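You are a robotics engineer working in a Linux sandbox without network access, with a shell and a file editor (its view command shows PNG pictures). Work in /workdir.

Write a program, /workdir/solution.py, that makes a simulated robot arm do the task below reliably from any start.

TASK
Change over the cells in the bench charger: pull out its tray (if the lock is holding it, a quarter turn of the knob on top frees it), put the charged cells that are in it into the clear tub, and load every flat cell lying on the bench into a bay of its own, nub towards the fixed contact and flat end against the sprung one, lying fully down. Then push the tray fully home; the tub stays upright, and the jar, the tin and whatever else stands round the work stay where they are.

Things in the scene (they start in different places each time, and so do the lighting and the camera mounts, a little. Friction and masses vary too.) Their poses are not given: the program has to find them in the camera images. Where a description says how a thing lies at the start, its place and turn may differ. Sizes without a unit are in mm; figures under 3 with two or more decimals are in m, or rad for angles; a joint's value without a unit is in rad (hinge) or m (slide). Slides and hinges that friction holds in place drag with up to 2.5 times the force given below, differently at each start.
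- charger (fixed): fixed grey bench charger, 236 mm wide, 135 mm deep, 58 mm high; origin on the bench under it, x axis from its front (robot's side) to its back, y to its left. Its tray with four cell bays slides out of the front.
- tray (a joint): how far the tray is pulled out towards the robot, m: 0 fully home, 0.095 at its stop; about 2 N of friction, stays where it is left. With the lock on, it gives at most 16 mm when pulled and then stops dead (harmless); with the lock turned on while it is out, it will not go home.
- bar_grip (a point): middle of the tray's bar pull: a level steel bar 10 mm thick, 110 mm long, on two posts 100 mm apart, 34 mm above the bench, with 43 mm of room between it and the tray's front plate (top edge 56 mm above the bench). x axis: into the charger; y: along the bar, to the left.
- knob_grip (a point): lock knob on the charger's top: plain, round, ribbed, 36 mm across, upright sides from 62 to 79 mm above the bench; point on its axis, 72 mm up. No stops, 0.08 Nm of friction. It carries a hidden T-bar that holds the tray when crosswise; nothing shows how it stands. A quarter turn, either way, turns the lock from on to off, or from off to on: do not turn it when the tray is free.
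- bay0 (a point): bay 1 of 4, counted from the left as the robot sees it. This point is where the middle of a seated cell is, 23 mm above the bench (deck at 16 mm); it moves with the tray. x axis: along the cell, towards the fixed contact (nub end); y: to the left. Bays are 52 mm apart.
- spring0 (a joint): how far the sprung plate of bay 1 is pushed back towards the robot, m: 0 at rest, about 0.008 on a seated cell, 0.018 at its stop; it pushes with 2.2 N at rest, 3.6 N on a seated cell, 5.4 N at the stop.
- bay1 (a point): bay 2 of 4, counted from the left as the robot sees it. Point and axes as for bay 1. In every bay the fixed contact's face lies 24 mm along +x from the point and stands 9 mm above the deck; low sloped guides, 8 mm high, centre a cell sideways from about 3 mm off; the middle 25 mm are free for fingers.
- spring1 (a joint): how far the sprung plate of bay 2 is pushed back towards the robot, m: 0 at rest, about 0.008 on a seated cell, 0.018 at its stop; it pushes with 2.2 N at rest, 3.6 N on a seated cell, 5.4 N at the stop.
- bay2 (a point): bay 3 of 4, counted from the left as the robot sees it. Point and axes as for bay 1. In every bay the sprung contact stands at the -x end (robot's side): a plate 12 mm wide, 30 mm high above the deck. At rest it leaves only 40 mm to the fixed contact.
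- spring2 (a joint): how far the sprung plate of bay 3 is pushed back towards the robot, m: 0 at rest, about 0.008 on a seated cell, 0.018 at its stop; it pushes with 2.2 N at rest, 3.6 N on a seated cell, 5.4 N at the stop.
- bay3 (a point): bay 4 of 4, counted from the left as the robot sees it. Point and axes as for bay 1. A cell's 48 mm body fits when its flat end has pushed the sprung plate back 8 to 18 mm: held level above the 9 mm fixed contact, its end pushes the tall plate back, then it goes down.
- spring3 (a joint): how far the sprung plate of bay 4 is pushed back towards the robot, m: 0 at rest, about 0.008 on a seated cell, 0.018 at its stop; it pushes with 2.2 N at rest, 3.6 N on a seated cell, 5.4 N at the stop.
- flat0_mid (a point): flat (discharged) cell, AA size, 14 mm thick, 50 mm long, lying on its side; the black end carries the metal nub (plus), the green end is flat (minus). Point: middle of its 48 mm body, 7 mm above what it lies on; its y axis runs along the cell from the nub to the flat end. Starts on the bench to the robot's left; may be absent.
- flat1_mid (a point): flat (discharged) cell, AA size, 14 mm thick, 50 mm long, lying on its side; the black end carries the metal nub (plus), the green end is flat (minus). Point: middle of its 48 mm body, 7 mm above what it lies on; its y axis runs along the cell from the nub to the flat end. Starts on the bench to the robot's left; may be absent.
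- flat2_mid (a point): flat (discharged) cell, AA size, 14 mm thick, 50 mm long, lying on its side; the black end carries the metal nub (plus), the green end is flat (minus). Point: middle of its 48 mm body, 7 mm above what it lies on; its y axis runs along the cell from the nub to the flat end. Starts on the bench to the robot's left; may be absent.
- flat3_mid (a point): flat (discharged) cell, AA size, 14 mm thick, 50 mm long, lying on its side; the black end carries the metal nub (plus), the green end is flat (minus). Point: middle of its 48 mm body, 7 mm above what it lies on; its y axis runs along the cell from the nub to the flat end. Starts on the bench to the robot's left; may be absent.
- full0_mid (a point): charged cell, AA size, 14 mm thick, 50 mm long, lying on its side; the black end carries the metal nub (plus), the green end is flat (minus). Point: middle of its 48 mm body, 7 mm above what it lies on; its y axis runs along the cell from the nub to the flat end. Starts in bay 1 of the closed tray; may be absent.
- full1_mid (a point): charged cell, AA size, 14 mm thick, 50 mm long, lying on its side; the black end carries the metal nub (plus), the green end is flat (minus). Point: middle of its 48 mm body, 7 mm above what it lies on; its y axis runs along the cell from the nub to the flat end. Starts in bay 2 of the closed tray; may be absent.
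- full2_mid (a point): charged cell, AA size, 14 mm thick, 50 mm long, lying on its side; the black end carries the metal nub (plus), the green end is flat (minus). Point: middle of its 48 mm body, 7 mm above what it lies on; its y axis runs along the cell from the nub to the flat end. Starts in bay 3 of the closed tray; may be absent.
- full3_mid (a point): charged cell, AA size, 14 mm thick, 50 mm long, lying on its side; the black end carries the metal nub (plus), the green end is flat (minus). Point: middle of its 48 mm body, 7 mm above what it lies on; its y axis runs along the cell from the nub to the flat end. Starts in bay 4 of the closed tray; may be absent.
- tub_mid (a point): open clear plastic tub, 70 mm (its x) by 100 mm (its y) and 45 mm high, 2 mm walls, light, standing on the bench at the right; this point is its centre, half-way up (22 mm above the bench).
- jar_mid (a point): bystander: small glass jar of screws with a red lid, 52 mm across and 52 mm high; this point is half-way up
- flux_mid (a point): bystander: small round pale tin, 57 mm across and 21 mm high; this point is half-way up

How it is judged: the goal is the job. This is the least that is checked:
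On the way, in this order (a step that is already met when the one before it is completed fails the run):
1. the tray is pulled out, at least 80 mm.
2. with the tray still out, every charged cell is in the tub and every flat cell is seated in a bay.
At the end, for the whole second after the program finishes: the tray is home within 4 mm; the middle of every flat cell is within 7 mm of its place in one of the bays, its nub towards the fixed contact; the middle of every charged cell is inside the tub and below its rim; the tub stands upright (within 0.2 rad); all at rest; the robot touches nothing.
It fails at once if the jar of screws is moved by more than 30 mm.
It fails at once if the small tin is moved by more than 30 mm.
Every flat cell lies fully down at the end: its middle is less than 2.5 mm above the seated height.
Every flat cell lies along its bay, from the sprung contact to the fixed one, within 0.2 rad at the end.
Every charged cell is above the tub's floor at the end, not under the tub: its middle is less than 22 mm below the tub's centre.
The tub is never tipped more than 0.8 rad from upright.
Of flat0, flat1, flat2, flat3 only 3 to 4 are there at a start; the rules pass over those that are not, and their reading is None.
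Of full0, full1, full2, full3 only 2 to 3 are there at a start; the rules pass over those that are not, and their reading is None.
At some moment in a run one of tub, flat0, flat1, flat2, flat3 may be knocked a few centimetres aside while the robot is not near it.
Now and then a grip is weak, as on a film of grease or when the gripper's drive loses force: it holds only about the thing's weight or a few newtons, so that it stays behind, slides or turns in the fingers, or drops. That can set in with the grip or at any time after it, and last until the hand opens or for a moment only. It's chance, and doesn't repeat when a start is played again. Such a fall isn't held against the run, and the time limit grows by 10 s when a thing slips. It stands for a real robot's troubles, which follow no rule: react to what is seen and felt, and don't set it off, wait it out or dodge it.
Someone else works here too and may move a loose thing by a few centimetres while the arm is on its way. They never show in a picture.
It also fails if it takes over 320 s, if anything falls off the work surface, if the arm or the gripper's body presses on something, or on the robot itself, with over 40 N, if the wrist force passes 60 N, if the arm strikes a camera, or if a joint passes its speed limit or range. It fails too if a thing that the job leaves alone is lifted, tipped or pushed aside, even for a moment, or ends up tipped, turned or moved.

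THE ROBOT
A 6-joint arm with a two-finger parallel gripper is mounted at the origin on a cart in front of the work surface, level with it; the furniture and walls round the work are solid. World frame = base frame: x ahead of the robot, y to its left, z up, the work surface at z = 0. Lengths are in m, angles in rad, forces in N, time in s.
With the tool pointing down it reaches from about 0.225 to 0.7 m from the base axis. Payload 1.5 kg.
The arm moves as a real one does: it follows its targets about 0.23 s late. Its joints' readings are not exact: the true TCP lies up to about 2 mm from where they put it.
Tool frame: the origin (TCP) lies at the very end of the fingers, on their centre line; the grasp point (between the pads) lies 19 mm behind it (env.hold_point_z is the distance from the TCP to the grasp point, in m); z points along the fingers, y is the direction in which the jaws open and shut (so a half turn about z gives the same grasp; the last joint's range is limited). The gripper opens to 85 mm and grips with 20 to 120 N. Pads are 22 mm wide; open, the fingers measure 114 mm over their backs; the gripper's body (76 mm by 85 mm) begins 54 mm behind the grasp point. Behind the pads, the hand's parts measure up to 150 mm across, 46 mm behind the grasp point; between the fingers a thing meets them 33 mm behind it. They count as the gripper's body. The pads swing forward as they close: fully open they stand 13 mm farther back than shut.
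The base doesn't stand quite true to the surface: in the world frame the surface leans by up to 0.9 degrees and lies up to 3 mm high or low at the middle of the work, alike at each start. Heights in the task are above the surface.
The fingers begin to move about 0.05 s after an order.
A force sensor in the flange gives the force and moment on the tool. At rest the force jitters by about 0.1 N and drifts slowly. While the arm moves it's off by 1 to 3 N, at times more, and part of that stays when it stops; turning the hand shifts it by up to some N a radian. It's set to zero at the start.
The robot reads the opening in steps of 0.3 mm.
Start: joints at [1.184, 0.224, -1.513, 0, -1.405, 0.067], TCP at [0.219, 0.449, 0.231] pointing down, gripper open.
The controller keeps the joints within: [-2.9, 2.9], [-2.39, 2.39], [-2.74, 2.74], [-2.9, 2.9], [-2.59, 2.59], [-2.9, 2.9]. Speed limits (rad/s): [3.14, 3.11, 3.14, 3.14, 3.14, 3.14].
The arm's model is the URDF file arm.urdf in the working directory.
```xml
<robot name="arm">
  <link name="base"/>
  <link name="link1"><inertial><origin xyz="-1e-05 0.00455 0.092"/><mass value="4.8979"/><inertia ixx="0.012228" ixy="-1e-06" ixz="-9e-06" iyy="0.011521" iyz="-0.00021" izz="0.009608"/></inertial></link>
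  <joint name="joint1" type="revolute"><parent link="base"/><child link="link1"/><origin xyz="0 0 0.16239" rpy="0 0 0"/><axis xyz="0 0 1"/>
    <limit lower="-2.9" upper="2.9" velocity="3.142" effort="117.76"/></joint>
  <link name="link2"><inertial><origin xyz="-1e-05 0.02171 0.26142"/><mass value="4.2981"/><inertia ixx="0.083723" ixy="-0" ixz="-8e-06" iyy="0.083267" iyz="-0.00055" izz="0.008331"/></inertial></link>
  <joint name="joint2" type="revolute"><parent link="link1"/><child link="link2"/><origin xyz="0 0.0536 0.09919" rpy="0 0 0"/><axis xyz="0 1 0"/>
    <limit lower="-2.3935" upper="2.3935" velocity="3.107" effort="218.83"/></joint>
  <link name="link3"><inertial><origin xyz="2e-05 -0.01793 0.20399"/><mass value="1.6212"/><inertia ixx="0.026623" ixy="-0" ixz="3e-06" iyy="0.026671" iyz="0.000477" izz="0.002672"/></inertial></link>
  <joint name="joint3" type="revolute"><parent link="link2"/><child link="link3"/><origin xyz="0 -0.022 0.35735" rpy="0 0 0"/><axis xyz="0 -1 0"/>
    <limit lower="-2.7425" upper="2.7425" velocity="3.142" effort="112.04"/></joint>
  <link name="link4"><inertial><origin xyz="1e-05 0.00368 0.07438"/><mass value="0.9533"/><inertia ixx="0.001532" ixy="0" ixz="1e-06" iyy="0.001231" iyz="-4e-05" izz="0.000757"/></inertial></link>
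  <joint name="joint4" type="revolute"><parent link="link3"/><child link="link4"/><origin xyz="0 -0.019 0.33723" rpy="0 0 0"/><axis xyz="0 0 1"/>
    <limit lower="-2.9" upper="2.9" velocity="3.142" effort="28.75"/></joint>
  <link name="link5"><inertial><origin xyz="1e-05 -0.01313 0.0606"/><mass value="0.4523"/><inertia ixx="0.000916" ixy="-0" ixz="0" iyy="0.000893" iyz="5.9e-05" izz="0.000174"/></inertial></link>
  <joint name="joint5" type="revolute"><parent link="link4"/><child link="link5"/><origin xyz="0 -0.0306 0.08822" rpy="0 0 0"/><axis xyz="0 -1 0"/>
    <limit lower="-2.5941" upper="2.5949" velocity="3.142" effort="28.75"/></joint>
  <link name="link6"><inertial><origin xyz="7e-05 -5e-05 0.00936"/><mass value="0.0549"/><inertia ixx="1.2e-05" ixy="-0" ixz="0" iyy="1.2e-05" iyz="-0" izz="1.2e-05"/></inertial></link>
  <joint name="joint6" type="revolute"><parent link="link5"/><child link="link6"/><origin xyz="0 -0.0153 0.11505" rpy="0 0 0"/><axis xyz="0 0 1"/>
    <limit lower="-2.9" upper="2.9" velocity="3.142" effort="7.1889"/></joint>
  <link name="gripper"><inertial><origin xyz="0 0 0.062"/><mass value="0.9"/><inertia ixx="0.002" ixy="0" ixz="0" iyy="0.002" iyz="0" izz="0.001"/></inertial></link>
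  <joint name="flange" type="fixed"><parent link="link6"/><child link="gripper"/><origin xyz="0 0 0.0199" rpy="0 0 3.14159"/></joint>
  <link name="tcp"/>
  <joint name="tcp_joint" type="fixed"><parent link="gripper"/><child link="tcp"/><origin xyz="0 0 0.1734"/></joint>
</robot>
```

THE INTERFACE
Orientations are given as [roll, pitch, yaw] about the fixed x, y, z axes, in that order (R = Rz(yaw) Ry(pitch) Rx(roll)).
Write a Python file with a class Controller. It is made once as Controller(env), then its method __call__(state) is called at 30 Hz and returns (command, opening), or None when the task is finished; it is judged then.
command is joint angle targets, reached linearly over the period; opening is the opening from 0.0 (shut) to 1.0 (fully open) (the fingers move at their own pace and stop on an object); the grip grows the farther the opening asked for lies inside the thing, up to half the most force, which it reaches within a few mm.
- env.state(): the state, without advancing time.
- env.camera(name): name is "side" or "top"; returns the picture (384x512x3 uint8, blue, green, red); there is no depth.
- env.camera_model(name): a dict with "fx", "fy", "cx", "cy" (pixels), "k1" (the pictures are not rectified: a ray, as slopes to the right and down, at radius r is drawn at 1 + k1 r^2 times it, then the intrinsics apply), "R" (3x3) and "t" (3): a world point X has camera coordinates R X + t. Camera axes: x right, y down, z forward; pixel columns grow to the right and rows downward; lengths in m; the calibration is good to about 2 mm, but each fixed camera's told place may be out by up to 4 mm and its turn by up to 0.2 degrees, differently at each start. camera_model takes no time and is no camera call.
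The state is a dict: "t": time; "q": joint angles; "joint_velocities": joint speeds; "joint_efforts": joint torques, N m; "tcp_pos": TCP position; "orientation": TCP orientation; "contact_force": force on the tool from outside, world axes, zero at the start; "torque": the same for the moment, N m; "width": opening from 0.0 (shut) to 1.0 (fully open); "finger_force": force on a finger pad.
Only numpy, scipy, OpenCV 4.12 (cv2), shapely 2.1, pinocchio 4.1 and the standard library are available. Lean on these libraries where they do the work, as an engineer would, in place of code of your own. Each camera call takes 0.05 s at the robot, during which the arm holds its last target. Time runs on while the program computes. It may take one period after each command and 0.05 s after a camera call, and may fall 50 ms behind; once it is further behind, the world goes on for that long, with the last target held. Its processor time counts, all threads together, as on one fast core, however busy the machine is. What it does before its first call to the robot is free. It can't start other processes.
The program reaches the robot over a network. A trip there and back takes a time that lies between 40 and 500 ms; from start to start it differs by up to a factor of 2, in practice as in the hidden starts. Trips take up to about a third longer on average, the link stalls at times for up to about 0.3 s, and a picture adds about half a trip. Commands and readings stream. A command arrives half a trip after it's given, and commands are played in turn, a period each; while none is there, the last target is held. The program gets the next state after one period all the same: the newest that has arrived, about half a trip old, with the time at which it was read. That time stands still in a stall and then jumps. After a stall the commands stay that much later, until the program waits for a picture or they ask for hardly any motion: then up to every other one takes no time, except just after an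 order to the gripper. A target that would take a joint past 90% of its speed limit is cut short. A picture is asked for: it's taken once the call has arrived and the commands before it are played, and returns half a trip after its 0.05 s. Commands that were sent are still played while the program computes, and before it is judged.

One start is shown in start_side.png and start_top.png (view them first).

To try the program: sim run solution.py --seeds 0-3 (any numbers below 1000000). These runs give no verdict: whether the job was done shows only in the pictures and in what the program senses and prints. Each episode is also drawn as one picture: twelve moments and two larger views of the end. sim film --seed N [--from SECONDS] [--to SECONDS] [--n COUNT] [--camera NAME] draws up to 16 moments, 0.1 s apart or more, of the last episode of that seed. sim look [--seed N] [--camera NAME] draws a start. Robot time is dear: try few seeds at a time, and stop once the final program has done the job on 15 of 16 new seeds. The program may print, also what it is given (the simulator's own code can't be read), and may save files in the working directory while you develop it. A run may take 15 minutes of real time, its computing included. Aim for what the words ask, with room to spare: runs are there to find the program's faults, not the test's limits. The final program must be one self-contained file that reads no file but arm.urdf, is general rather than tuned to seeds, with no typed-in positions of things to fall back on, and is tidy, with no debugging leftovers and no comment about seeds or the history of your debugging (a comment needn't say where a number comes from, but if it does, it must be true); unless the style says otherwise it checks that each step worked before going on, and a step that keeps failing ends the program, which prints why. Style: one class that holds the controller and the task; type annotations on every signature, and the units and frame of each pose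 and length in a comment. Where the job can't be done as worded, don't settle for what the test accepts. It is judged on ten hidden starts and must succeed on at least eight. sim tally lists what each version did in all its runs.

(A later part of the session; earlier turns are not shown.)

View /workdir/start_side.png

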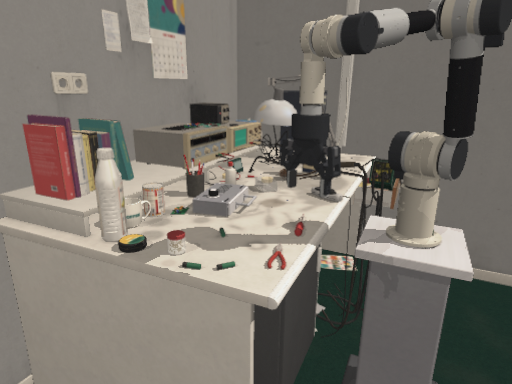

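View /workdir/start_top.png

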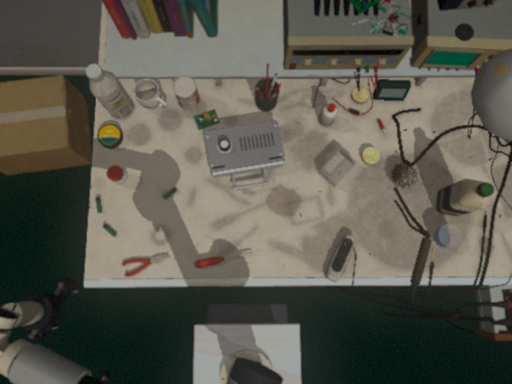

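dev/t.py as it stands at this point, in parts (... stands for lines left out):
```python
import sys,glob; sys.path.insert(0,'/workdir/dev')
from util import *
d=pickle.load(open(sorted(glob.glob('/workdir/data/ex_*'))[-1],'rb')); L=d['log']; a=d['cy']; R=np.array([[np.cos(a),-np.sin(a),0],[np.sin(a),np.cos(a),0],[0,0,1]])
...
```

```bash
cd /workdir; cat > solution.py <<'E'
"""Change over the cells in the bench charger.

The top camera finds the charger, the cells and the tub. The shut fingers then feel out the tray's
handle, which fixes the charger in the arm's own coordinates and corrects the camera. From there the
program looks, moves one cell and looks again, so a slip, a drop or a moved thing shows up in the
next picture and is dealt with like any other cell.

Units are m, rad, N and s unless noted. Frames:
  world    the arm's base: x ahead, y left, z up.
  charger  on the bench under the charger's middle: x to its back, y to its left, z up from the bench.
  hand     at the fingertips: x along the pads' width, y along the jaws' travel.
A "pose" is [x, y, yaw] in the world frame. A cell's pose is the middle of its body, with yaw pointing
to the nub; the tub's yaw lies along its long side; the hand's yaw is that of its x axis, tool down.
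"""
from collections.abc import Generator
from typing import Any

import cv2
import numpy as np
import pinocchio as pin
import shapely
from scipy.optimize import least_squares, linear_sum_assignment
from shapely import affinity

Array = np.ndarray
Shape = shapely.Geometry
Steps = Generator[None, None, Any]  # yields once per control period
Obstacle = tuple[Shape, float]  # outline (m, world) and height of its top above the bench (m)

PERIOD = 1 / 30  # s
TIME_LIMIT = 320.0  # s
UP = np.array([0.0, 0.0, 1.0])  # world

# Charger and tray: m, charger frame, tray home.
CHARGER_HALF = (0.0675, 0.118)
CHARGER_TOP = 0.058
KNOB_XY = (0.009, 0.060)
KNOB_WIDTH, KNOB_GRIP_Z, KNOB_TOP = 0.036, 0.065, 0.082
PLATE_X, PLATE_THICKNESS, PLATE_HALF, PLATE_TOP = -0.075, 0.008, 0.114, 0.056  # x: front face
BAR_X, BAR_RADIUS, BAR_HALF, BAR_TOP = -0.123, 0.005, 0.055, 0.039
GAP_X, GAP_Z = -0.0965, 0.026  # where the shut fingers stand between bar and plate
TRAVEL = 0.095
DECK = 0.016
BAY_X = -0.017
BAY_YS = (0.078, 0.026, -0.026, -0.078)
SPRING_TOP = 0.046
SPRING_REST, SPRING_STOP = -0.016, -0.034  # x of the sprung plate's face from the bay's middle

# Loose things: m, each in its own frame.
CELL_HALF, CELL_RADIUS = 0.024, 0.007
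GREEN_HALF = 0.018  # half the length of the green sleeve, which begins at the flat end
TUB_HALF, TUB_TOP = (0.050, 0.035), 0.045
JAR_RADIUS, JAR_TOP = 0.026, 0.052
CLUTTER_TOP = 0.025  # assumed for the tools that lie on the bench

# Hand and motion.
STROKE = 0.085  # m, full opening
PAD_HALF = 0.011  # m, along hand x
REACH = (0.24, 0.755)  # m from the base axis
WRIST_RANGE = 2.6  # rad, largest turn of the hand from the arm's heading
CARRY_Z = 0.10  # m, world height of the fingertips between places
TIP_GAP = 0.002  # m, fingertips above the surface when they grip a cell
GRIP_OFFSET = 0.004  # m, from a flat cell's middle towards its nub, so it sits back against the spring
CLEARANCE = 0.004  # m, least room wanted round the hand
MAX_TRIES = 4


class Controller:
    """Streams joint targets while a generator steps through the job."""

    def __init__(self, env: Any) -> None:
        self.env = env
        self.model = pin.buildModelFromUrdf("arm.urdf")
        self.data = self.model.createData()
        self.tcp_frame = self.model.getFrameId("tcp")
        self.camera = {key: np.array(value, float) for key, value in env.camera_model("top").items()}
        self.state = env.state()
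        self.q = np.array(self.state["q"])  # rad, joint targets
        self.pos = np.array(self.state["tcp_pos"])  # m, world, fingertip target
        self.yaw = float(self.state["orientation"][2])  # rad, world, hand target
        self.opening = STROKE  # m, asked of the jaws
        self.picture = np.zeros((384, 512, 3), np.float32)
        self.hidden = np.zeros((384, 512), np.float32)  # 1 where the arm covers the picture
        self.charger = np.zeros(3)  # pose
        self.tub = np.zeros(3)  # pose
        self.pulled = 0.0  # m, how far the tray is out
        self.bench_points: list[Array] = []  # m, world, the bench's surface as felt
        self.clutter: list[Obstacle] = []
        self.cells: list[Array] = []  # poses of the cells last seen outside the tub
        self.job = self.run()

    def __call__(self, state: dict[str, Any]) -> tuple[Array, float] | None:
        self.state = state
        try:
            next(self.job)
        except StopIteration:
            return None
        return self.q.copy(), self.opening / STROKE

    def say(self, text: str) -> None:
        print(f"{self.state['t']:6.1f} s  {text}")

    # ------------------------------------------------------------------ geometry

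    @staticmethod
    def heading(yaw: float) -> Array:
        """Level unit vector, world frame."""
        return np.array([np.cos(yaw), np.sin(yaw), 0.0])

    @staticmethod
    def to_world(pose: Array, x: Any, y: Any) -> Array:
        """World [x, y] of points given in the pose's frame (m)."""
        c, s = np.cos(pose[2]), np.sin(pose[2])
        return np.stack([pose[0] + c * x - s * y, pose[1] + s * x + c * y], axis=-1)

    @staticmethod
    def to_local(pose: Array, point: Array) -> Array:
        """[x, y] in the pose's frame of a world point (m)."""
        c, s = np.cos(pose[2]), np.sin(pose[2])
        return np.array([[c, s], [-s, c]]) @ (point[:2] - pose[:2])

    @staticmethod
    def placed(shape: Shape, pose: Array) -> Shape:
        """World outline of a shape given in the pose's frame (m)."""
        c, s = np.cos(pose[2]), np.sin(pose[2])
        return affinity.affine_transform(shape, [c, -s, s, c, pose[0], pose[1]])

    def rectangle(self, pose: Array, half_x: float, half_y: float) -> Shape:
        """World outline of a rectangle centred on the pose (m)."""
        return self.placed(shapely.box(-half_x, -half_y, half_x, half_y), pose)

    @staticmethod
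    def wrist_turn(point: Array, yaw: float, period: float = 2 * np.pi) -> float:
        """Least turn (rad) from the arm's heading at a world point to a yaw that repeats with period."""
        return float((yaw - np.arctan2(point[1], point[0]) + period / 2) % period - period / 2)

    def hand_yaw(self, point: Array, yaw: float, period: float = 2 * np.pi) -> float:
        """The equivalent of yaw (rad, world) that turns the wrist least at a world point."""
        return float(np.arctan2(point[1], point[0])) + self.wrist_turn(point, yaw, period)

    def bench_z(self, point: Array) -> float:
        """World height (m) of the bench at a world point: a plane through the touches, nearest first."""
        if not self.bench_points:
            return 0.0
        felt = np.array(self.bench_points)
        offsets = felt[:, :2] - point[:2]
        weights = 1 / (0.0003 + 0.004 * np.linalg.norm(offsets, axis=1))
        rows = np.c_[np.ones(len(felt)), offsets] * weights[:, None]
        nearly_level = np.array([[0.0, 100.0, 0.0], [0.0, 0.0, 100.0]])
        fit = np.linalg.lstsq(np.r_[rows, nearly_level], np.r_[felt[:, 2] * weights, 0, 0], rcond=None)
        return float(fit[0][0])

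    def above(self, point: Array, height: float) -> Array:
        """World point at a height (m) above the bench over a world [x, y]."""
        return np.array([point[0], point[1], self.bench_z(point) + height])

    def on_charger(self, x: float, y: float, z: float) -> Array:
        """World point of a point in the charger frame (m)."""
        return self.above(self.to_world(self.charger, x, y), z)

    def bay_pose(self, bay: int) -> Array:
        """Pose of a cell seated in the bay."""
        return np.r_[self.to_world(self.charger, BAY_X - self.pulled, BAY_YS[bay]), self.charger[2]]

    def bay_of(self, cell: Array) -> int | None:
        """The bay that a cell (pose) lies in, if any."""
        for bay in range(len(BAY_YS)):
            x, y = self.to_local(self.bay_pose(bay), cell)
            if abs(x) < 0.016 and abs(y) < 0.005 and abs(np.sin(cell[2] - self.charger[2])) < 0.2:
                return bay
        return None

    def deck_outline(self) -> Shape:
        """World outline of the tray's deck."""
        deck = shapely.box(PLATE_X - self.pulled, -PLATE_HALF, BAY_X + 0.031 - self.pulled, PLATE_HALF)
        return self.placed(deck, self.charger)

    def tray_sweep(self) -> Shape:
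        """World outline of all that the tray and its handle pass over."""
        tray = shapely.box(PLATE_X - TRAVEL, -PLATE_HALF, 0, PLATE_HALF)
        handle = shapely.box(BAR_X - BAR_RADIUS - TRAVEL, -BAR_HALF, 0, BAR_HALF)
        return self.placed(tray | handle, self.charger)

    def support(self, point: Array) -> float:
        """Height above the bench (m) of what a thing at a world point lies on."""
        spot = shapely.Point(point[:2])
        if self.rectangle(self.charger, *CHARGER_HALF).contains(spot):
            return CHARGER_TOP
        return DECK if self.deck_outline().contains(spot) else 0.0

    def obstacles(self, cell: Array | None, pulled: float) -> list[Obstacle]:
        """Everything but the given cell (pose), with the tray out by pulled (m)."""
        plate_x, bay_x, bar_x = PLATE_X - pulled, BAY_X - pulled, BAR_X - pulled
        parts = [
            (shapely.Point(KNOB_XY).buffer(KNOB_WIDTH / 2), KNOB_TOP),
            (shapely.box(plate_x, -PLATE_HALF, plate_x + PLATE_THICKNESS, PLATE_HALF), PLATE_TOP),
            (shapely.box(bar_x - BAR_RADIUS, -BAR_HALF, plate_x, BAR_HALF), BAR_TOP),
            (shapely.box(plate_x, -PLATE_HALF, 0, PLATE_HALF), DECK),
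        ]
        parts += [(shapely.box(bay_x - 0.028, y - 0.006, bay_x + SPRING_REST, y + 0.006), SPRING_TOP)
                  for y in BAY_YS]
        found = [(self.placed(shape, self.charger), top) for shape, top in parts]
        found += [(self.rectangle(self.charger, *CHARGER_HALF), CHARGER_TOP),
                  (self.rectangle(self.tub, *TUB_HALF), TUB_TOP)]
        found += [(self.rectangle(other, CELL_HALF, CELL_RADIUS), self.support(other) + 2 * CELL_RADIUS)
                  for other in self.cells if other is not cell]
        return found + self.clutter

    def hand_room(self, pose: Array, opening: float, tip_z: float, obstacles: list[Obstacle]) -> float:
        """Least room (m, negative if it overlaps) round the hand with its tips tip_z (m) above the bench."""
        layers = [(0.0, PAD_HALF, opening / 2 + 0.013),  # m: height above the tips, half x, half y
                  (0.036, 0.015, opening / 2 + 0.024),
                  (0.044, 0.020, opening / 2 + 0.033),
                  (0.065, 0.038, 0.072)]
        slack = 0.010  # m, depth of overlap that can still be told apart
        room = 1.0
        for height, half_x, half_y in layers:
            core = self.rectangle(pose, half_x - slack, half_y - slack)
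            gaps = [core.distance(shape) - slack for shape, top in obstacles if top > tip_z + height]
            room = min([room, *gaps])
        return room

    # ------------------------------------------------------------------ vision

    def project(self, points: Array) -> Array:
        """Pixels [column, row] of world points (m)."""
        camera = self.camera
        rays = points @ camera["R"].T + camera["t"]
        slopes = rays[..., :2] / rays[..., 2:]
        slopes = slopes * (1 + camera["k1"] * np.sum(slopes**2, axis=-1, keepdims=True))
        return slopes * [camera["fx"], camera["fy"]] + [camera["cx"], camera["cy"]]

    def along_ray(self, point: Array, z: float) -> Array:
        """World point at height z (m) on the camera's ray through a world point."""
        eye = -self.camera["R"].T @ self.camera["t"]
        return eye + (point - eye) * (z - eye[2]) / (point[2] - eye[2])

    def rectify(self, image: Array, xy: Array, z: float) -> Array:
        """The image sampled at a grid of world [x, y] on the level z (m, world)."""
        pixels = self.project(np.dstack([xy, np.full(xy.shape[:2], z)])).astype(np.float32)
        return cv2.remap(image, pixels, None, cv2.INTER_LINEAR)

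    @staticmethod
    def grid(half_x: float, half_y: float, step: float) -> tuple[Array, Array]:
        """Centred x and y coordinates (m); x grows with the row and y with the column."""
        rows, columns = round(half_x / step), round(half_y / step)
        x, y = np.mgrid[-rows:rows + 1, -columns:columns + 1] * step
        return x, y

    def reach_grid(self, step: float) -> Array:
        """Grid of world [x, y] (m) over all that the arm can reach in front of it."""
        x, y = self.grid(0.31, 0.70, step)
        return np.dstack([x + 0.50, y])

    def arm_cover(self, q: Array) -> Array:
        """Mask of the pixels that the arm may hide at joint angles q (rad)."""
        pin.framesForwardKinematics(self.model, self.data, q)
        joints = [self.data.oMi[i].translation for i in range(1, 7)]
        tip = self.data.oMf[self.tcp_frame].translation
        wrist = self.data.oMi[5]
        limbs = [(joints[1], joints[2], 0.08), (joints[2], joints[4], 0.065),  # m: ends (world), radius
                 (wrist.act(np.array([0.0, 0.085, 0.0])), wrist.act(np.array([0.0, -0.02, 0.0])), 0.05),
                 (joints[4], tip + 0.12 * UP, 0.05), (tip + 0.09 * UP, tip + 0.08 * UP, 0.07),
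                 (tip + 0.05 * UP, tip, 0.035)]
        mask = np.zeros(self.hidden.shape, np.uint8)
        for start, end, radius in limbs:
            depth = min((self.camera["R"] @ point + self.camera["t"])[2] for point in (start, end))
            first, last = self.project(np.array([start, end])).astype(int).tolist()
            cv2.line(mask, first, last, 1, int(2 * radius * self.camera["fx"] / depth))
        return mask

    def take_picture(self, frames: int = 2) -> None:
        self.picture = np.mean([self.env.camera("top") for _ in range(frames)], axis=0, dtype=np.float32)
        self.hidden = self.arm_cover(self.q).astype(np.float32)

    def find_charger(self) -> Array:
        """Pose of the charger, by matching the vents, strips, screws and knob on its top."""
        half_x, half_y, fine = 0.063, 0.114, 0.0005
        x, y = self.grid(half_x, half_y, fine)  # charger frame
        marks = np.zeros(x.shape, np.float32)
        for vent in range(9):
            marks[(abs(x - 0.006) < 0.0225) & (abs(y - 0.0085 + 0.0125 * vent) < 0.0018)] = -0.8
        marks[(abs(x + 0.0544) < 0.0025) & (abs(abs(y) - 0.090) < 0.020)] = -0.8
        for screw_x in (0.0486, -0.046):
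            marks[np.hypot(x - screw_x, abs(y) - 0.109) < 0.0033] = 0.6
        from_knob = np.hypot(x - KNOB_XY[0] - 0.004, y - KNOB_XY[1])  # its cap is seen shifted by parallax
        marks[from_knob < 0.019] = -0.7
        marks[from_knob < 0.0125] = 0.5
        marks = cv2.GaussianBlur(marks, (0, 0), 4)
        grey = self.picture.mean(axis=2)

        best, pose = 0.0, np.zeros(3)
        wide_x, wide_y = self.grid(0.33, 0.42, 6 * fine)
        for yaw in np.arange(-1.0, 1.0, 0.05):
            xy = self.to_world(np.array([np.mean(REACH), 0.0, yaw]), wide_x, wide_y)
            scores = cv2.matchTemplate(self.rectify(grey, xy, CHARGER_TOP), marks[::6, ::6], cv2.TM_CCOEFF_NORMED)
            _, score, _, (column, row) = cv2.minMaxLoc(scores)
            if score > best:
                best, pose = score, np.r_[xy[row + x.shape[0] // 12, column + x.shape[1] // 12], yaw]
        if best < 0.5:
            raise RuntimeError("the charger is not in the picture")

        flat = from_knob[::3, ::3] > 0.033
        wanted = marks[::3, ::3][flat]

        def mismatch(trial: Array) -> Array:
            seen = self.rectify(grey, self.to_world(trial, x[::3, ::3], y[::3, ::3]), CHARGER_TOP)[flat]
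            return (seen - seen.mean()) / seen.std() - (wanted - wanted.mean()) / wanted.std()

        def slopes(trial: Array) -> Array:
            steps = (0.0005, 0.0005, 0.005)
            return np.array([(mismatch(trial + d) - mismatch(trial - d)) / (2 * d.sum()) for d in np.diag(steps)]).T

        return least_squares(mismatch, pose, slopes, x_scale=[0.001, 0.001, 0.01], max_nfev=20).x

    def find_clutter(self) -> list[Obstacle]:
        """What is neither bench nor cell: strongly coloured or dark patches, the jar among them."""
        step = 0.003
        xy = self.reach_grid(step)
        view = self.rectify(self.picture, xy, CELL_RADIUS) + 1
        bench = np.median(view.reshape(-1, 3), axis=0)
        tint = np.log(view / bench)
        mask = (np.ptp(tint, axis=2) > 0.3) | (tint.mean(axis=2) < -0.9)
        known = shapely.union_all([self.rectangle(cell, CELL_HALF, CELL_RADIUS).buffer(0.008) for cell in self.cells]
                                  + [self.rectangle(self.charger, *CHARGER_HALF).buffer(0.02), self.tray_sweep()])
        mask &= ~shapely.contains_xy(known, xy[..., 0], xy[..., 1])
        count, labels = cv2.connectedComponents(mask.astype(np.uint8))
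        red = tint[..., 2] - tint[..., 1] > 0.5
        found = []
        for label in range(1, count):
            patch = labels == label
            lid = xy[patch & red]
            if len(lid) * step**2 > 2 * JAR_RADIUS**2 and np.ptp(lid, axis=0).max() < 2.6 * JAR_RADIUS:
                middle = self.along_ray(np.r_[lid.mean(axis=0), CELL_RADIUS], JAR_TOP)
                found.append((shapely.Point(middle[:2]).buffer(JAR_RADIUS + 0.002), JAR_TOP + 0.003))
            elif patch.sum() >= 6:
                contours, _ = cv2.findContours(patch.astype(np.uint8), cv2.RETR_LIST, cv2.CHAIN_APPROX_SIMPLE)
                rims = [xy[c[:, 0, 1], c[:, 0, 0]] for c in contours if len(c) >= 3]
                outline = shapely.Polygon()
                for rim in rims:
                    outline ^= shapely.Polygon(rim).buffer(step / 2)
                if not outline.is_empty:
                    found.append((outline, CLUTTER_TOP))
        return found

    def find_tub(self) -> Array | None:
        """Pose of the tub: a rectangle bluer than the bench round it, in light and shadow alike."""
        step = 0.003
        xy = self.reach_grid(step)
        xy = xy[:, xy[0, :, 1] < 0.05]  # the tub stands on the right
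        z = self.bench_z(self.charger)
        view = cv2.GaussianBlur(self.rectify(self.picture, xy, z), (0, 0), 0.7) + 1
        blueness = np.log(view[..., 0] / view[..., 2])
        red = view[..., 2]
        body = self.rectangle(self.charger, *CHARGER_HALF)
        tray = self.placed(shapely.box(PLATE_X - self.pulled, -PLATE_HALF, 0, PLATE_HALF), self.charger)
        usable = ~shapely.contains_xy((body | tray).buffer(0.012), xy[..., 0], xy[..., 1])
        usable &= self.rectify(self.hidden, xy, z) < 0.5
        brightest = np.percentile(red[usable], 93)
        dim = red < 0.87 * brightest  # over-exposed bench looks blue too, but the tub is never that bright
        plain = np.median(blueness[usable & dim & (red > 0.5 * brightest)])
        evidence = np.clip((blueness - plain - 0.008) / 0.022, 0, 1) * dim
        evidence[(red < 0.3 * brightest) & (view[..., 1] < 1.2 * red)] = 0
        evidence[blueness - plain > 0.6] = 0
        evidence = np.where(usable, evidence, 0.3).astype(np.float32)

        x, y = self.grid(0.078, 0.078, step)
        best, pose = 0.0, np.zeros(3)
        for yaw in np.arange(0, np.pi, np.pi / 36):
            along, across = np.moveaxis(self.to_world(np.array([0, 0, -yaw]), x, y), -1, 0)
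            outside = np.maximum(abs(along) - TUB_HALF[0], abs(across) - TUB_HALF[1])
            floor, ring = outside < 0, (outside > 0.002) & (outside < 0.016)
            kernel = (floor / floor.sum() - ring / ring.sum()).astype(np.float32)
            scores = cv2.filter2D(evidence, -1, kernel, borderType=cv2.BORDER_REPLICATE)
            _, score, _, (column, row) = cv2.minMaxLoc(scores)
            if score > best:
                best, pose = score, np.r_[xy[row, column], yaw]
        self.tub_score = best
        self.tub_evidence = evidence
        return pose if best > 0.4 else None

    def find_cells(self) -> list[Array]:
        """Poses of all cells in reach, by their green sleeves and black ends."""
        step = 0.002
        xy = self.reach_grid(step)
        z = self.bench_z(self.charger) + CELL_RADIUS
        view = self.rectify(self.picture, xy, z)
        bench = np.median(view[::4, ::4].reshape(-1, 3), axis=0)
        view /= bench
        green = view[..., 1] - 0.7 * view[..., 2] - 0.3 * view[..., 0]
        mask = (green > 0.08) & (green > 0.16 * view[..., 1])
        count, labels, stats, _ = cv2.connectedComponentsWithStats(mask.astype(np.uint8))
        sleeve_area = 4 * GREEN_HALF * CELL_RADIUS / step**2
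        cells = []
        for label in range(1, count):
            area = stats[label, cv2.CC_STAT_AREA] / sleeve_area
            if not 0.35 < area < 3.5:
                continue
            patch = labels == label
            if np.hypot(*xy[patch].mean(axis=0)) > REACH[1] + 0.01:
                continue
            near = cv2.dilate(patch.astype(np.uint8), np.ones((5, 5), np.uint8)) > 0
            level = np.clip(green[near] / np.percentile(green[patch], 85), 0, 1)
            for sleeve in self.fit_sleeves(xy[near], level, max(1, round(level.sum() / sleeve_area))):
                cells.append(self.cell_from_sleeve(sleeve, z))
        return cells

    def fit_sleeves(self, xy: Array, level: Array, count: int) -> list[Array]:
        """Poses of count sleeves that explain the greenness level (0 to 1) at world points xy (m)."""
        def mismatch(poses: Array) -> Array:
            drawn = np.zeros(len(xy))
            for pose in poses.reshape(-1, 3):
                along, across = self.to_world(np.array([0, 0, -pose[2]]), *(xy - pose[:2]).T).T
                drawn += ((1 + np.tanh((GREEN_HALF - abs(along)) / 0.003))
                          * (1 + np.tanh((CELL_RADIUS - abs(across)) / 0.003)) / 4)
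            return drawn - level

        middle = np.average(xy, axis=0, weights=level)
        axis = np.linalg.eigh(np.cov(xy.T, aweights=level))[1][:, 1]
        yaw = np.arctan2(axis[1], axis[0])
        spread = np.arange(count) - (count - 1) / 2
        starts = [np.c_[self.to_world(np.r_[middle, yaw], dx * spread, dy * spread), np.full(count, yaw + turn)]
                  for dx, dy, turn in [(0, 0.014, 0), (0.03, 0, 0), (0.02, 0, 0.8), (0.02, 0, -0.8)]]
        fits = [least_squares(mismatch, start.ravel(), x_scale=[0.001, 0.001, 0.1] * count, max_nfev=30)
                for start in starts[:1 if count == 1 else None]]
        return list(min(fits, key=lambda fit: fit.cost).x.reshape(-1, 3))

    def cell_from_sleeve(self, sleeve: Array, z: float) -> Array:
        """Pose of the cell whose sleeve appears at a pose on the level z (m, world)."""
        x, y = self.grid(0.003, 0.003, 0.0015)
        ends = [self.rectify(self.picture, self.to_world(sleeve, x + side * (GREEN_HALF + 0.006), y), z).mean()
                for side in (1, -1)]
        yaw = sleeve[2] if ends[0] < ends[1] else sleeve[2] + np.pi
        seen = np.r_[sleeve[:2], z] + (CELL_HALF - GREEN_HALF) * self.heading(yaw)
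        for height in (CHARGER_TOP, DECK, 0.0):
            middle = self.along_ray(seen, self.bench_z(seen) + height + CELL_RADIUS)
            if self.support(middle) == height:
                break
        return np.r_[middle[:2], yaw]

    def in_tub(self, point: Array) -> bool:
        return bool(np.all(abs(self.to_local(self.tub, point)) < TUB_HALF))

    # ------------------------------------------------------------------ motion

    def solve(self, pos: Array, yaw: float) -> Array | None:
        """Joint angles near the present ones for the fingertips at a world point, tool down at yaw."""
        turn = pin.rpy.rpyToMatrix(np.pi, 0.0, yaw)
        q = self.q.copy()
        for _ in range(40):
            pin.framesForwardKinematics(self.model, self.data, q)
            tcp = self.data.oMf[self.tcp_frame]
            error = np.r_[pos - tcp.translation, pin.log3(turn @ tcp.rotation.T)]
            if abs(error).max() < 1e-6:
                inside = np.all((q > self.model.lowerPositionLimit + 0.03) & (q < self.model.upperPositionLimit - 0.03))
                return q if inside else None
            jacobian = pin.computeFrameJacobian(self.model, self.data, q, self.tcp_frame, pin.LOCAL_WORLD_ALIGNED)
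            change = np.linalg.solve(jacobian, error)
            q += change * min(1.0, 0.4 / abs(change).max())
        return None

    def aim(self, pos: Array, yaw: float) -> None:
        """Make a world point and yaw the target."""
        q = self.solve(pos, yaw)
        if q is None:
            raise RuntimeError(f"the arm cannot reach {np.round(pos, 3)}")
        self.q, self.pos, self.yaw = q, np.array(pos), yaw

    def move(self, goal: Array, yaw: float | None = None, speed: float = 0.35) -> Steps:
        """Move smoothly on a straight line to a world point and yaw, at up to speed (m/s)."""
        start, start_yaw = self.pos, self.yaw
        turn = 0.0 if yaw is None else yaw - start_yaw
        length = float(np.linalg.norm(goal - start))
        duration = max(1.5 * length / speed, np.sqrt(5 * length), abs(turn), np.sqrt(abs(turn)), PERIOD)
        phase = 0.0
        while phase < 1:
            before, advance = self.q, PERIOD / duration
            while True:  # slower wherever a joint would pass 2 rad/s
                ahead = min(1.0, phase + advance)
                share = ahead**2 * (3 - 2 * ahead)
                self.aim(start + share * (goal - start), start_yaw + share * turn)
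                if abs(self.q - before).max() < 2.0 * PERIOD or advance < 1e-4:
                    break
                advance *= 0.7
            phase = ahead
            yield

    def rise(self) -> Steps:
        if self.pos[2] < CARRY_Z - 0.001:
            yield from self.move(np.r_[self.pos[:2], CARRY_Z])

    def travel(self, point: Array, yaw: float) -> Steps:
        """Go up and across to over a world point, ending at yaw."""
        yield from self.rise()
        yield from self.move(np.r_[point[:2], CARRY_Z], yaw)

    def settle(self) -> Steps:
        """Wait until the arm has caught up with its target, or has been held short of it for a while."""
        for _ in range(45):
            if (np.linalg.norm(self.state["tcp_pos"] - self.pos) < 0.0006
                    and abs(self.state["q"] - self.q).max() < 0.01):
                return
            yield

    def mean_force(self) -> Steps:
        """Return the wrist force (N, world) averaged over a moment."""
        readings = []
        for _ in range(4):
            readings.append(self.state["contact_force"])
            yield
        return np.mean(readings, axis=0)

    def touch(self, direction: Array, distance: float, force: float = 4.0, speed: float = 0.012) -> Steps:
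        """Feel along a world direction for up to distance (m) until it pushes back with force (N).

        Returns the world point of the fingertips at the contact, or None, and eases off the contact. The
        target never leads the arm by more than 0.4 s of travel or 4 mm, whichever is more, which
        bounds the force when the link stalls.
        """
        yield from self.settle()
        zero = yield from self.mean_force()
        start, lead = self.pos, max(0.004, 0.4 * speed)
        sent, pushed_before = 0.0, 0.0
        for _ in range(int((3 * distance / speed + 3) / PERIOD)):
            gone = float((self.state["tcp_pos"] - start) @ direction)
            pushed = float((zero - self.state["contact_force"]) @ direction)
            sideways = np.linalg.norm(zero - self.state["contact_force"] - pushed * direction)
            if min(pushed, pushed_before) > force or sideways > 25:
                contact = np.array(self.state["tcp_pos"])
                self.aim(start + (gone - 0.0005) * direction, self.yaw)
                yield
                return contact
            if gone > distance - 0.0004:
                return None
            sent = max(sent, min(sent + speed * PERIOD, distance, gone + lead + force / 6000))
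            pushed_before = pushed
            self.aim(start + sent * direction, self.yaw)
            yield
        return None

    def must_touch(self, what: str, direction: Array, distance: float, force: float = 4.0,
                   speed: float = 0.012) -> Steps:
        """As touch, for a fixed thing that has to be there."""
        contact = yield from self.touch(direction, distance, force, speed)
        if contact is None:
            raise RuntimeError(f"did not feel {what} where it should be")
        return contact

    @property
    def width(self) -> float:
        """The jaws' opening as read (m)."""
        return float(self.state["width"]) * STROKE

    def set_jaws(self, opening: float, speed: float = 0.1) -> Steps:
        """Open or shut to opening (m) at speed (m/s); wait until the jaws are there or grip something."""
        shutting = opening < self.opening
        while self.opening != opening:
            gap = opening - self.opening
            self.opening = opening if abs(gap) < speed * PERIOD else self.opening + np.sign(gap) * speed * PERIOD
            yield
        gripped = 0
        for _ in range(45):
            gripped = gripped + 1 if shutting and self.state["finger_force"] > 15 else 0
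            if abs(self.width - opening) < 0.001 or gripped > 5:
                return
            yield

    def holds(self, thickness: float) -> bool:
        """Whether the jaws stand on something of this thickness (m)."""
        return abs(self.width - thickness) < 0.0035

    # ------------------------------------------------------------------ looking

    def look_at(self, area: Shape, near: Array, yaw: float | None = None) -> Steps:
        """Take a picture from close to a world point, with the arm clear of the view of a world area."""
        rim = shapely.get_coordinates(area.convex_hull)
        view = np.zeros(self.hidden.shape, np.uint8)
        cv2.fillConvexPoly(view, self.project(np.c_[rim, np.zeros(len(rim))]).astype(np.int32), 1)
        spots = [near[:2] + distance * self.heading(angle)[:2]
                 for distance in np.arange(0.03, 0.5, 0.03) for angle in np.arange(12) * np.pi / 6]
        spots = [near[:2]] + [spot for spot in spots if spot[0] > 0.15 and abs(spot[1]) < 0.45]
        spots.sort(key=lambda spot: np.linalg.norm(spot - near[:2]) + 0.3 * np.linalg.norm(spot - self.pos[:2]))
        for spot in spots:
            if not REACH[0] + 0.03 < np.linalg.norm(spot) < REACH[1] - 0.07:
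                continue
            heading = float(np.arctan2(spot[1], spot[0]))
            q = self.solve(np.r_[spot, CARRY_Z], self.q[0] - self.q[5])
            if q is None or np.any(self.arm_cover(q) & view):
                continue
            turn = np.clip((self.yaw if yaw is None else yaw) - heading, -WRIST_RANGE, WRIST_RANGE)
            yield from self.travel(spot, heading + turn)
            yield from self.settle()
            self.take_picture()
            return
        raise RuntimeError("found no place for the arm from which the camera sees the work")

    def update_tub(self) -> None:
        tub = self.find_tub()
        if tub is None:
            self.say("the tub is not clear in this picture")
        else:
            self.tub = tub

    def update_cells(self) -> None:
        self.cells = [cell for cell in self.find_cells() if not self.in_tub(cell)]

    def survey(self) -> Steps:
        """Draw the arm back and note where the tub and all cells are."""
        work = [self.tray_sweep(), self.rectangle(self.tub, *TUB_HALF).buffer(0.04)]
        work += [shapely.Point(cell[:2]).buffer(0.06) for cell in self.cells]
        yield from self.look_at(shapely.union_all(work), self.pos, float(np.arctan2(self.pos[1], self.pos[0])))
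        self.update_tub()
        self.update_cells()

    # ------------------------------------------------------------------ the tray

    def enter_gap(self) -> Steps:
        """Stand the shut fingers between the tray's bar and its front plate."""
        yield from self.rise()
        self.opening = 0.0
        x = GAP_X - self.pulled
        yield from self.travel(self.on_charger(x, 0, 0), self.charger[2])
        yield from self.set_jaws(0.0)
        yield from self.move(self.on_charger(x, 0, BAR_TOP + 0.008))
        if (yield from self.touch(-UP, BAR_TOP + 0.008 - GAP_Z, speed=0.018)) is not None:
            raise RuntimeError("the gap behind the tray's bar is blocked")

    def feel_charger(self) -> Steps:
        """Touch the bar's top, the front plate and both posts; correct the charger's pose and the camera."""
        back, left = self.heading(self.charger[2]), self.heading(self.charger[2] + np.pi / 2)
        self.opening = 0.0
        yield from self.travel(self.on_charger(BAR_X, 0, 0), self.charger[2])
        yield from self.move(self.on_charger(BAR_X, 0, BAR_TOP + 0.012))
        top = yield from self.must_touch("the bar", -UP, 0.025)
        self.bench_points.append(top - BAR_TOP * UP)
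        yield from self.move(self.on_charger(BAR_X, 0, BAR_TOP + 0.006))
        yield from self.move(self.on_charger(GAP_X - 0.002, 0, BAR_TOP + 0.006))
        if (yield from self.touch(-UP, BAR_TOP + 0.006 - GAP_Z, speed=0.018)) is not None:
            raise RuntimeError("the gap behind the tray's bar is blocked")
        plate = yield from self.must_touch("the front plate", back, 0.03, force=7.0)
        shift = back * (self.to_local(self.charger, plate)[0] + PAD_HALF - PLATE_X)
        self.charger[:2] += shift[:2]
        posts = []
        for side in (1, -1):
            yield from self.move(self.on_charger(GAP_X, side * 0.021, GAP_Z))
            posts.append((yield from self.must_touch("a post of the bar", side * left, 0.028)))
        sideways = left * self.to_local(self.charger, np.mean(posts, axis=0))[1]
        self.charger[:2] += sideways[:2]
        yield from self.move(self.on_charger(GAP_X, 0, GAP_Z))
        shift += sideways + self.bench_z(top) * UP
        self.camera["t"] -= self.camera["R"] @ shift
        self.say(f"charger felt {np.round(1000 * shift, 1)} mm from where it was seen")

    def slide_tray(self, outwards: bool) -> Steps:
        """From the gap, pull the bar or push the plate until the tray stops; note how far it is out."""
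        direction = self.heading(self.charger[2]) * (-1 if outwards else 1)
        span = (TRAVEL - self.pulled if outwards else self.pulled) + 0.025
        stop = yield from self.must_touch("the tray's stop", direction, span, force=11.0, speed=0.02)
        finger_at_home = BAR_X + BAR_RADIUS + PAD_HALF if outwards else PLATE_X - PAD_HALF
        self.pulled = float(finger_at_home - self.to_local(self.charger, stop)[0])
        yield from self.move(self.on_charger(GAP_X - self.pulled, 0, GAP_Z))

    def turn_knob(self, angle: float) -> Steps:
        """Turn the lock knob by angle (rad)."""
        knob = self.on_charger(*KNOB_XY, KNOB_GRIP_Z)
        middle = self.hand_yaw(knob, 0.0)
        yield from self.rise()
        self.opening = KNOB_WIDTH + 0.018
        yield from self.travel(knob, middle + angle / 2)
        yield from self.move(knob + 0.022 * UP)
        if (yield from self.touch(-UP, 0.022, speed=0.018)) is not None:
            raise RuntimeError("the fingers do not pass the knob")
        for _ in range(MAX_TRIES):
            yield from self.set_jaws(KNOB_WIDTH - 0.008, speed=0.04)
            if self.holds(KNOB_WIDTH) and self.state["finger_force"] > 15:
                break
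            self.say("weak grip on the knob")
            yield from self.set_jaws(KNOB_WIDTH + 0.010)
        else:
            raise RuntimeError("cannot get a grip on the knob")
        yield from self.move(self.pos, middle - angle / 2)
        yield from self.settle()
        yield from self.set_jaws(KNOB_WIDTH + 0.018)

    def open_tray(self) -> Steps:
        """Pull the tray to its stop, turning the knob only when the lock holds it."""
        for angle in (np.pi / 2, np.pi / 2, np.pi / 4, np.pi / 2, None):  # the later ones undo a slipped turn
            yield from self.slide_tray(outwards=True)
            self.say(f"tray stops {1000 * self.pulled:.1f} mm out")
            if self.pulled > TRAVEL - 0.005:
                return
            if self.pulled > 0.03:
                raise RuntimeError("something other than the lock stops the tray")
            yield from self.slide_tray(outwards=False)
            if angle is not None:
                yield from self.turn_knob(angle)
                yield from self.enter_gap()
        raise RuntimeError("the lock does not let go of the tray")

    def close_tray(self) -> Steps:
        yield from self.enter_gap()
        for _ in range(MAX_TRIES):
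            yield from self.slide_tray(outwards=False)
            self.say(f"tray stops {1000 * self.pulled:.1f} mm out")
            if self.pulled < 0.002:
                return
        raise RuntimeError("the tray does not go home")

    # ------------------------------------------------------------------ cells

    def loading_grasp(self, cell: Array, pulled: float) -> tuple[Array, float] | None:
        """Hand pose and opening (m) that take a cell (pose) ready for a bay, if there is room and reach."""
        pose = np.r_[self.to_world(cell, GRIP_OFFSET, 0.0), self.hand_yaw(cell, cell[2])]
        if self.support(cell) > 0 or abs(self.wrist_turn(cell, cell[2])) > WRIST_RANGE:
            return None
        obstacles = self.obstacles(cell, pulled)
        for opening in (0.036, 0.030, 0.025):
            if self.hand_room(pose, opening, TIP_GAP, obstacles) >= CLEARANCE:
                return pose, opening
        return None

    def any_grasp(self, cell: Array, failures: int) -> tuple[Array, float, float]:
        """Hand pose, opening (m) and thickness gripped (m) that get a cell (pose) out of where it lies.

        Each earlier failure moves on to the next best grasp that has room.
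        """
        options = [(shift, 0.0, opening, 2 * CELL_RADIUS)
                   for shift, opening in [(0, 0.032), (0, 0.024), (0.008, 0.026), (-0.008, 0.026),
                                          (0.018, 0.024), (-0.018, 0.024)]]
        options.append((0.001, np.pi / 2, 0.062, 2 * CELL_HALF + 0.001))
        obstacles = self.obstacles(cell, self.pulled)
        ranked = []
        for shift, turn, opening, thickness in options:
            pose = np.r_[self.to_world(cell, shift, 0.0), self.hand_yaw(cell, cell[2] + turn, np.pi)]
            room = self.hand_room(pose, opening, self.support(cell) + TIP_GAP, obstacles)
            ranked.append((min(room, CLEARANCE), (pose, opening, thickness)))
        ranked.sort(key=lambda item: -item[0])
        usable = [grasp for room, grasp in ranked if room >= min(0.0, ranked[0][0] - 0.002)]
        return usable[failures % len(usable)]

    def pick(self, pose: Array, opening: float, thickness: float = 2 * CELL_RADIUS) -> Steps:
        """Grip at a hand pose from opening (m) and lift. Returns whether thickness (m) is in the jaws."""
        support = self.support(pose)
        yield from self.rise()
        self.opening = opening
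        yield from self.travel(pose, pose[2])
        yield from self.set_jaws(opening)
        yield from self.move(self.above(pose, support + 0.021))
        contact = yield from self.touch(-UP, 0.035)
        if contact is None:
            return False
        swing = 0.0575 - np.sqrt(0.0575**2 - (opening / 2 - 0.0056)**2)  # m, pads' advance as they shut
        surface = contact + swing * UP
        off = surface[2] - self.above(pose, support)[2]
        if off > 0.010:
            self.say(f"the fingers landed on something {1000 * off:.0f} mm high")
            return False
        if support == 0 or (support == DECK and abs(off) < 0.003):
            self.bench_points.append(surface - support * UP)
        yield from self.move(np.r_[self.pos[:2], surface[2] + TIP_GAP])
        yield from self.settle()
        yield from self.set_jaws(thickness - 0.008, speed=0.05)
        if not self.holds(thickness):
            self.say(f"the jaws stopped at {1000 * self.width:.1f} mm, not on a cell")
            yield from self.set_jaws(opening)
            return False
        yield from self.move(self.pos + 0.03 * UP, speed=0.06)
        yield from self.rise()
        return self.still_holds(thickness)

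    def still_holds(self, thickness: float = 2 * CELL_RADIUS) -> bool:
        if not self.holds(thickness):
            self.say("the cell slipped out of the fingers")
        return self.holds(thickness)

    def free_spot(self, near: Array) -> Array:
        """World [x, y] (m) of clear bench on the left, as close to a world point as will do."""
        taken = shapely.union_all([shape for shape, _ in self.obstacles(None, TRAVEL)] + [self.tray_sweep()])
        spots = self.reach_grid(0.015).reshape(-1, 2)
        radius = np.linalg.norm(spots, axis=1)
        spots = spots[(radius > REACH[0] + 0.1) & (radius < REACH[1] - 0.1) & (spots[:, 1] > 0)]
        room = shapely.distance(shapely.points(spots), taken)
        return spots[np.argmax(np.minimum(room, 0.075) - 0.05 * np.linalg.norm(spots - near[:2], axis=1))]

    def set_down(self, thickness: float = 2 * CELL_RADIUS) -> Steps:
        """Lay the held cell on clear bench, across the arm's heading so that either end is easy to turn to."""
        spot = self.free_spot(self.pos)
        across = np.pi / 2 if thickness < CELL_HALF else 0.0
        heading = float(np.arctan2(spot[1], spot[0]))
        yield from self.travel(spot, heading + across * np.sign(self.yaw - heading))
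        yield from self.move(self.above(spot, 0.04))
        yield from self.touch(-UP, 0.05, speed=0.016)
        yield from self.set_jaws(thickness + 0.014, speed=0.04)

    def shift_cell(self, cell: Array, failures: int) -> Steps:
        """Move a cell (pose) that lies awkwardly to clear bench."""
        self.say("moving a cell to clear bench")
        pose, opening, thickness = self.any_grasp(cell, failures)
        if (yield from self.pick(pose, opening, thickness)):
            yield from self.set_down(thickness)

    def look_again(self, cell: Array) -> Steps:
        """Look from close by just before a grasp. Returns the cell's fresh pose, or None if it has gone."""
        yield from self.look_at(shapely.Point(cell[:2]).buffer(0.04), cell, self.hand_yaw(cell, cell[2]))
        seen = [fresh for fresh in self.find_cells() if not self.in_tub(fresh)]
        fresh = min(seen, key=lambda other: np.linalg.norm(other[:2] - cell[:2]), default=None)
        if fresh is None or np.linalg.norm(fresh[:2] - cell[:2]) > 0.008:
            self.say("the cell has been moved")
            return None
        cell[:] = fresh
        return cell

    def drop_in_tub(self, thickness: float) -> Steps:
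        """Let the held cell go just inside the tub, along its long side."""
        turn = 0.0 if thickness < CELL_HALF else np.pi / 2
        for tries_left in reversed(range(MAX_TRIES)):
            for _ in range(MAX_TRIES):
                before = self.tub
                area = self.rectangle(before, *TUB_HALF).buffer(0.02)
                yield from self.look_at(area, before, self.hand_yaw(before, before[2] + turn, np.pi))
                self.update_tub()
                if np.linalg.norm(self.tub[:2] - before[:2]) < 0.012:
                    break
                self.say("the tub has been moved")
            if not self.still_holds(thickness):
                return
            yield from self.travel(self.tub, self.hand_yaw(self.tub, self.tub[2] + turn, np.pi))
            yield from self.move(self.above(self.tub, TUB_TOP + 0.012))
            contact = yield from self.touch(-UP, 0.023, force=3.0)
            if contact is None or contact[2] < self.above(self.tub, TUB_TOP - 0.005)[2] or not tries_left:
                yield from self.set_jaws(thickness + 0.008)
                return
            self.say("touched something on the way into the tub")

    def insert(self, bay: int) -> Steps:
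        """Seat the held cell in a bay. Returns whether it was then felt lying fully down."""
        seat = self.bay_pose(bay)
        back = self.heading(seat[2])
        level = DECK + 0.012 + TIP_GAP  # fingertips above the bench with the cell clear of the fixed contact
        start = self.to_world(seat, SPRING_REST + CELL_HALF + GRIP_OFFSET + 0.007, 0.0)
        yield from self.travel(start, seat[2])
        if not self.still_holds():
            return False
        yield from self.move(self.above(start, SPRING_TOP + 0.006))
        if (yield from self.touch(-UP, SPRING_TOP + 0.006 - level, force=3.0, speed=0.016)) is not None:
            self.say("the cell is not level in the fingers")
            yield from self.set_down()
            return False

        # The spring's stop tells where the flat end is in the fingers.
        stop = yield from self.touch(-back, 0.032, force=9.0, speed=0.010)
        offset = None if stop is None else self.to_local(seat, stop)[0] - SPRING_STOP - CELL_HALF
        if offset is None or not -0.002 < offset < 0.011:
            self.say("the cell has slid in the fingers")
            yield from self.move(self.above(start, level + 0.003), speed=0.03)
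            yield from self.set_down()
            return False
        over = self.to_world(seat, float(np.clip(0.0, offset - 0.0085, offset - 0.0015)), 0.0)
        yield from self.move(self.above(over, level), speed=0.02)
        down = yield from self.touch(-UP, level - DECK + 0.004, force=8.0, speed=0.010)
        self.say(f"DBG offset {1000*offset:.1f} down {None if down is None else 1000*(down[2]-self.above(seat, DECK)[2])}")
        yield from self.set_jaws(2 * CELL_RADIUS + 0.012, speed=0.025)
        return (yield from self.press(bay))

    def press(self, bay: int) -> Steps:
        """Press the cell in a bay down with shut fingers. Returns whether its top is at the seated height."""
        seat = self.bay_pose(bay)
        top = self.above(seat, DECK + 2 * CELL_RADIUS)
        yield from self.move(np.r_[self.pos[:2], top[2] + 0.012])
        yield from self.move(top + 0.012 * UP)
        yield from self.settle()
        yield from self.set_jaws(0.0)
        contact = yield from self.touch(-UP, 0.018, force=8.0)
        if contact is None:
            self.say(f"bay {bay + 1} is empty")
            return False
        self.say(f"the cell in bay {bay + 1} stands {1000 * (contact[2] - top[2]):+.1f} mm from the seated height")
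        return bool(abs(contact[2] - top[2]) < 0.0015)

    # ------------------------------------------------------------------ the job

    def check_progress(self, failures: int, what: str) -> None:
        if failures > MAX_TRIES:
            raise RuntimeError(f"{what} keeps failing")
        if self.state["t"] > TIME_LIMIT + 60:
            raise RuntimeError(f"out of time while {what}")

    def in_the_way(self) -> list[Array]:
        """Poses of the cells that the tray would hit, or leave too little room to grip."""
        return [cell for cell in self.cells
                if self.tray_sweep().distance(self.rectangle(cell, CELL_HALF, CELL_RADIUS)) < 0.008
                or (self.loading_grasp(cell, 0.0) and not self.loading_grasp(cell, TRAVEL))]

    def clear_the_way(self) -> Steps:
        failures = 0
        while blocking := self.in_the_way():
            self.check_progress(failures, "clearing the tray's way")
            if (yield from self.look_again(blocking[0])) is not None:
                yield from self.shift_cell(blocking[0], failures)
            yield from self.survey()
            failures = failures + 1 if len(self.in_the_way()) >= len(blocking) else 0

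    def unload(self, flats: list[Array]) -> Steps:
        """Put into the tub every cell that is not one of the flat ones (poses as last seen)."""
        failures, left_before = 0, np.inf
        while True:
            yield from self.survey()
            on_bench = [cell for cell in self.cells if self.support(cell) == 0]
            gaps = np.array([[np.linalg.norm(flat[:2] - cell[:2]) for cell in on_bench] for flat in flats])
            for flat, cell in zip(*linear_sum_assignment(gaps.reshape(len(flats), -1))):
                flats[flat] = on_bench[cell]
            charged = [cell for cell in self.cells if not any(cell is flat for flat in flats)]
            self.say(f"{len(charged)} charged cells to go")
            if not charged:
                return
            failures = failures + 1 if len(charged) >= left_before else 0
            left_before = len(charged)
            self.check_progress(failures, "putting a charged cell into the tub")
            cell = max(charged, key=lambda other: (self.bay_of(other) is None, -other[1]))
            bay = self.bay_of(cell)
            if bay is None:
                pose, opening, thickness = self.any_grasp(cell, failures)
            else:
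                pose, opening, thickness = self.bay_pose(bay), 0.030, 2 * CELL_RADIUS
            if (yield from self.pick(pose, opening, thickness)):
                yield from self.drop_in_tub(thickness)

    def load(self, count: int) -> Steps:
        """Seat count flat cells; the last picture is the one that unload took."""
        seated: set[int] = set()
        failures, most_seated = 0, 0
        while True:
            seated &= {self.bay_of(cell) for cell in self.cells}
            loose = [cell for cell in self.cells if self.bay_of(cell) not in seated]
            self.say(f"{len(seated)} flat cells seated, {len(loose)} to go")
            if len(seated) > most_seated:
                failures, most_seated = 0, len(seated)
            if not loose and len(seated) >= count:
                return
            self.check_progress(failures, "loading a flat cell" if loose else "finding a missing flat cell")
            if loose:
                cell = max(loose, key=lambda other: (self.support(other), bool(self.loading_grasp(other, self.pulled))))
                free = [bay for bay in reversed(range(len(BAY_YS))) if bay not in seated]
                if not free:
                    raise RuntimeError("there are more flat cells than bays")
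                if (yield from self.load_cell(cell, free[0], failures)):
                    seated.add(free[0])
            failures += 1
            yield from self.survey()

    def load_cell(self, cell: Array, bay: int, failures: int) -> Steps:
        """Take a cell (pose) to a bay, or first to clear bench. Returns whether it is seated."""
        if self.bay_of(cell) is not None:
            self.say("taking out a cell that is not seated")
            if (yield from self.pick(self.bay_pose(self.bay_of(cell)), 0.030)):
                yield from self.set_down()
            return False
        if (yield from self.look_again(cell)) is None:
            return False
        grasp = self.loading_grasp(cell, self.pulled)
        if grasp is None:
            yield from self.shift_cell(cell, failures)
            return False
        return (yield from self.pick(*grasp)) and (yield from self.insert(bay))

    def change_cells(self) -> Steps:
        self.take_picture(frames=3)
        self.charger = self.find_charger()
        tub = self.find_tub()
        if tub is None:
            raise RuntimeError("the tub is not in the picture")
        self.tub = tub
        self.update_cells()
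        self.say(f"{len(self.cells)} flat cells on the bench")
        yield from self.feel_charger()
        self.update_tub()
        self.update_cells()
        self.clutter = self.find_clutter()
        if self.in_the_way():
            yield from self.clear_the_way()
            yield from self.enter_gap()
        flats = list(self.cells)
        yield from self.open_tray()
        yield from self.unload(flats)
        yield from self.load(len(flats))
        yield from self.close_tray()

    def run(self) -> Steps:
        try:
            yield from self.change_cells()
            self.say("done")
        except RuntimeError as error:
            self.say(f"stopped: {error}")
        yield from self.rise()
        yield from self.settle()
E
cat > dev/offline.py <<'E'
import sys,time; sys.path.insert(0,'/workdir/dev'); sys.path.insert(0,'/workdir')
import os; os.chdir('/workdir')
from util import *
import solution as S, shapely
cv2.setNumThreads(1)
class Env:
    def __init__(s,d): s.d=d; s.i=0
    def camera_model(s,n): return s.d['mt']
    def state(s): return s.d['st']
    def camera(s,n): s.i+=1; return s.d['top'][s.i%len(s.d['top'])]
def draw(c,label='',res=0.00165):
    im=np.clip(ortho(c.picture*(1-0.25*c.hidden[...,None]),c.camera,0.2,0.8,-0.6,0.55,0.007,res)*1.25,0,255).astype(np.uint8)
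    px=lambda p:np.c_[(0.55-p[:,1])/res*8,(0.8-p[:,0])/res*8].astype(np.int32)
    def poly(sh,col):
        for g in shapely.get_parts(sh.boundary): cv2.polylines(im,[px(shapely.get_coordinates(g))],True,col,1,cv2.LINE_AA,3)
    for sh,top in c.clutter: poly(sh,(255,0,255) if top<0.04 else (0,255,255))
    poly(c.tray_sweep(),(255,128,0)); poly(c.rectangle(c.charger,*S.CHARGER_HALF),(255,0,0)); poly(c.rectangle(c.tub,*S.TUB_HALF),(0,0,255))
    for k in c.cells:
        poly(c.rectangle(k,0.028,0.011),(0,0,255) if c.loading_grasp(k,S.TRAVEL) is None else (0,255,0)); cv2.circle(im,tuple(px(c.to_world(k,0.034,0)[None])[0].tolist()),20,(0,0,255),-1,cv2.LINE_AA,3)
    cv2.putText(im,label,(5,20),0,0.6,(0,255,255),2); return im
def sheet(ims,name,cols=2,per=10):
    for k in range(0,len(ims),per):
        l=ims[k:k+per]; l=l+[l[0]*0]*(-len(l)%cols); cv2.imwrite(f'/workdir/pics/{name}{k//per}.png',np.vstack([np.hstack(l[i:i+cols]) for i in range(0,len(l),cols)]))
if __name__=='__main__':
  ims=[];ev=[]
  for s in range(int(sys.argv[1]),int(sys.argv[2])):
    c=S.Controller(Env(load(s))); T=[time.process_time()]; tk=lambda:T.append(time.process_time())
    c.take_picture(3); c.charger=c.find_charger(); tk(); t=c.find_tub(); tk(); c.tub=t if t is not None else c.tub; c.update_cells(); tk(); c.clutter=c.find_clutter(); tk()
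    print(s,c.charger.round(3),'tub',c.tub.round(3),round(c.tub_score,2),'sweep gap %.0f'%(1000*c.tray_sweep().distance(c.rectangle(c.tub,*S.TUB_HALF))),'cells',len(c.cells),'way',len(c.in_the_way()),[ (g[1] if (g:=c.loading_grasp(k,S.TRAVEL)) else None) for k in c.cells],'rmax %.3f'%max(np.hypot(*k[:2]) for k in c.cells),np.diff(T).round(2))
    ims.append(draw(c,str(s))); ev.append((c.tub_evidence[::-1,::-1]*255).astype(np.uint8))
  sheet(ims,'o',2,8); sheet(ev,'e',6,48)
E
python3 dev/offline.py 0 16
```

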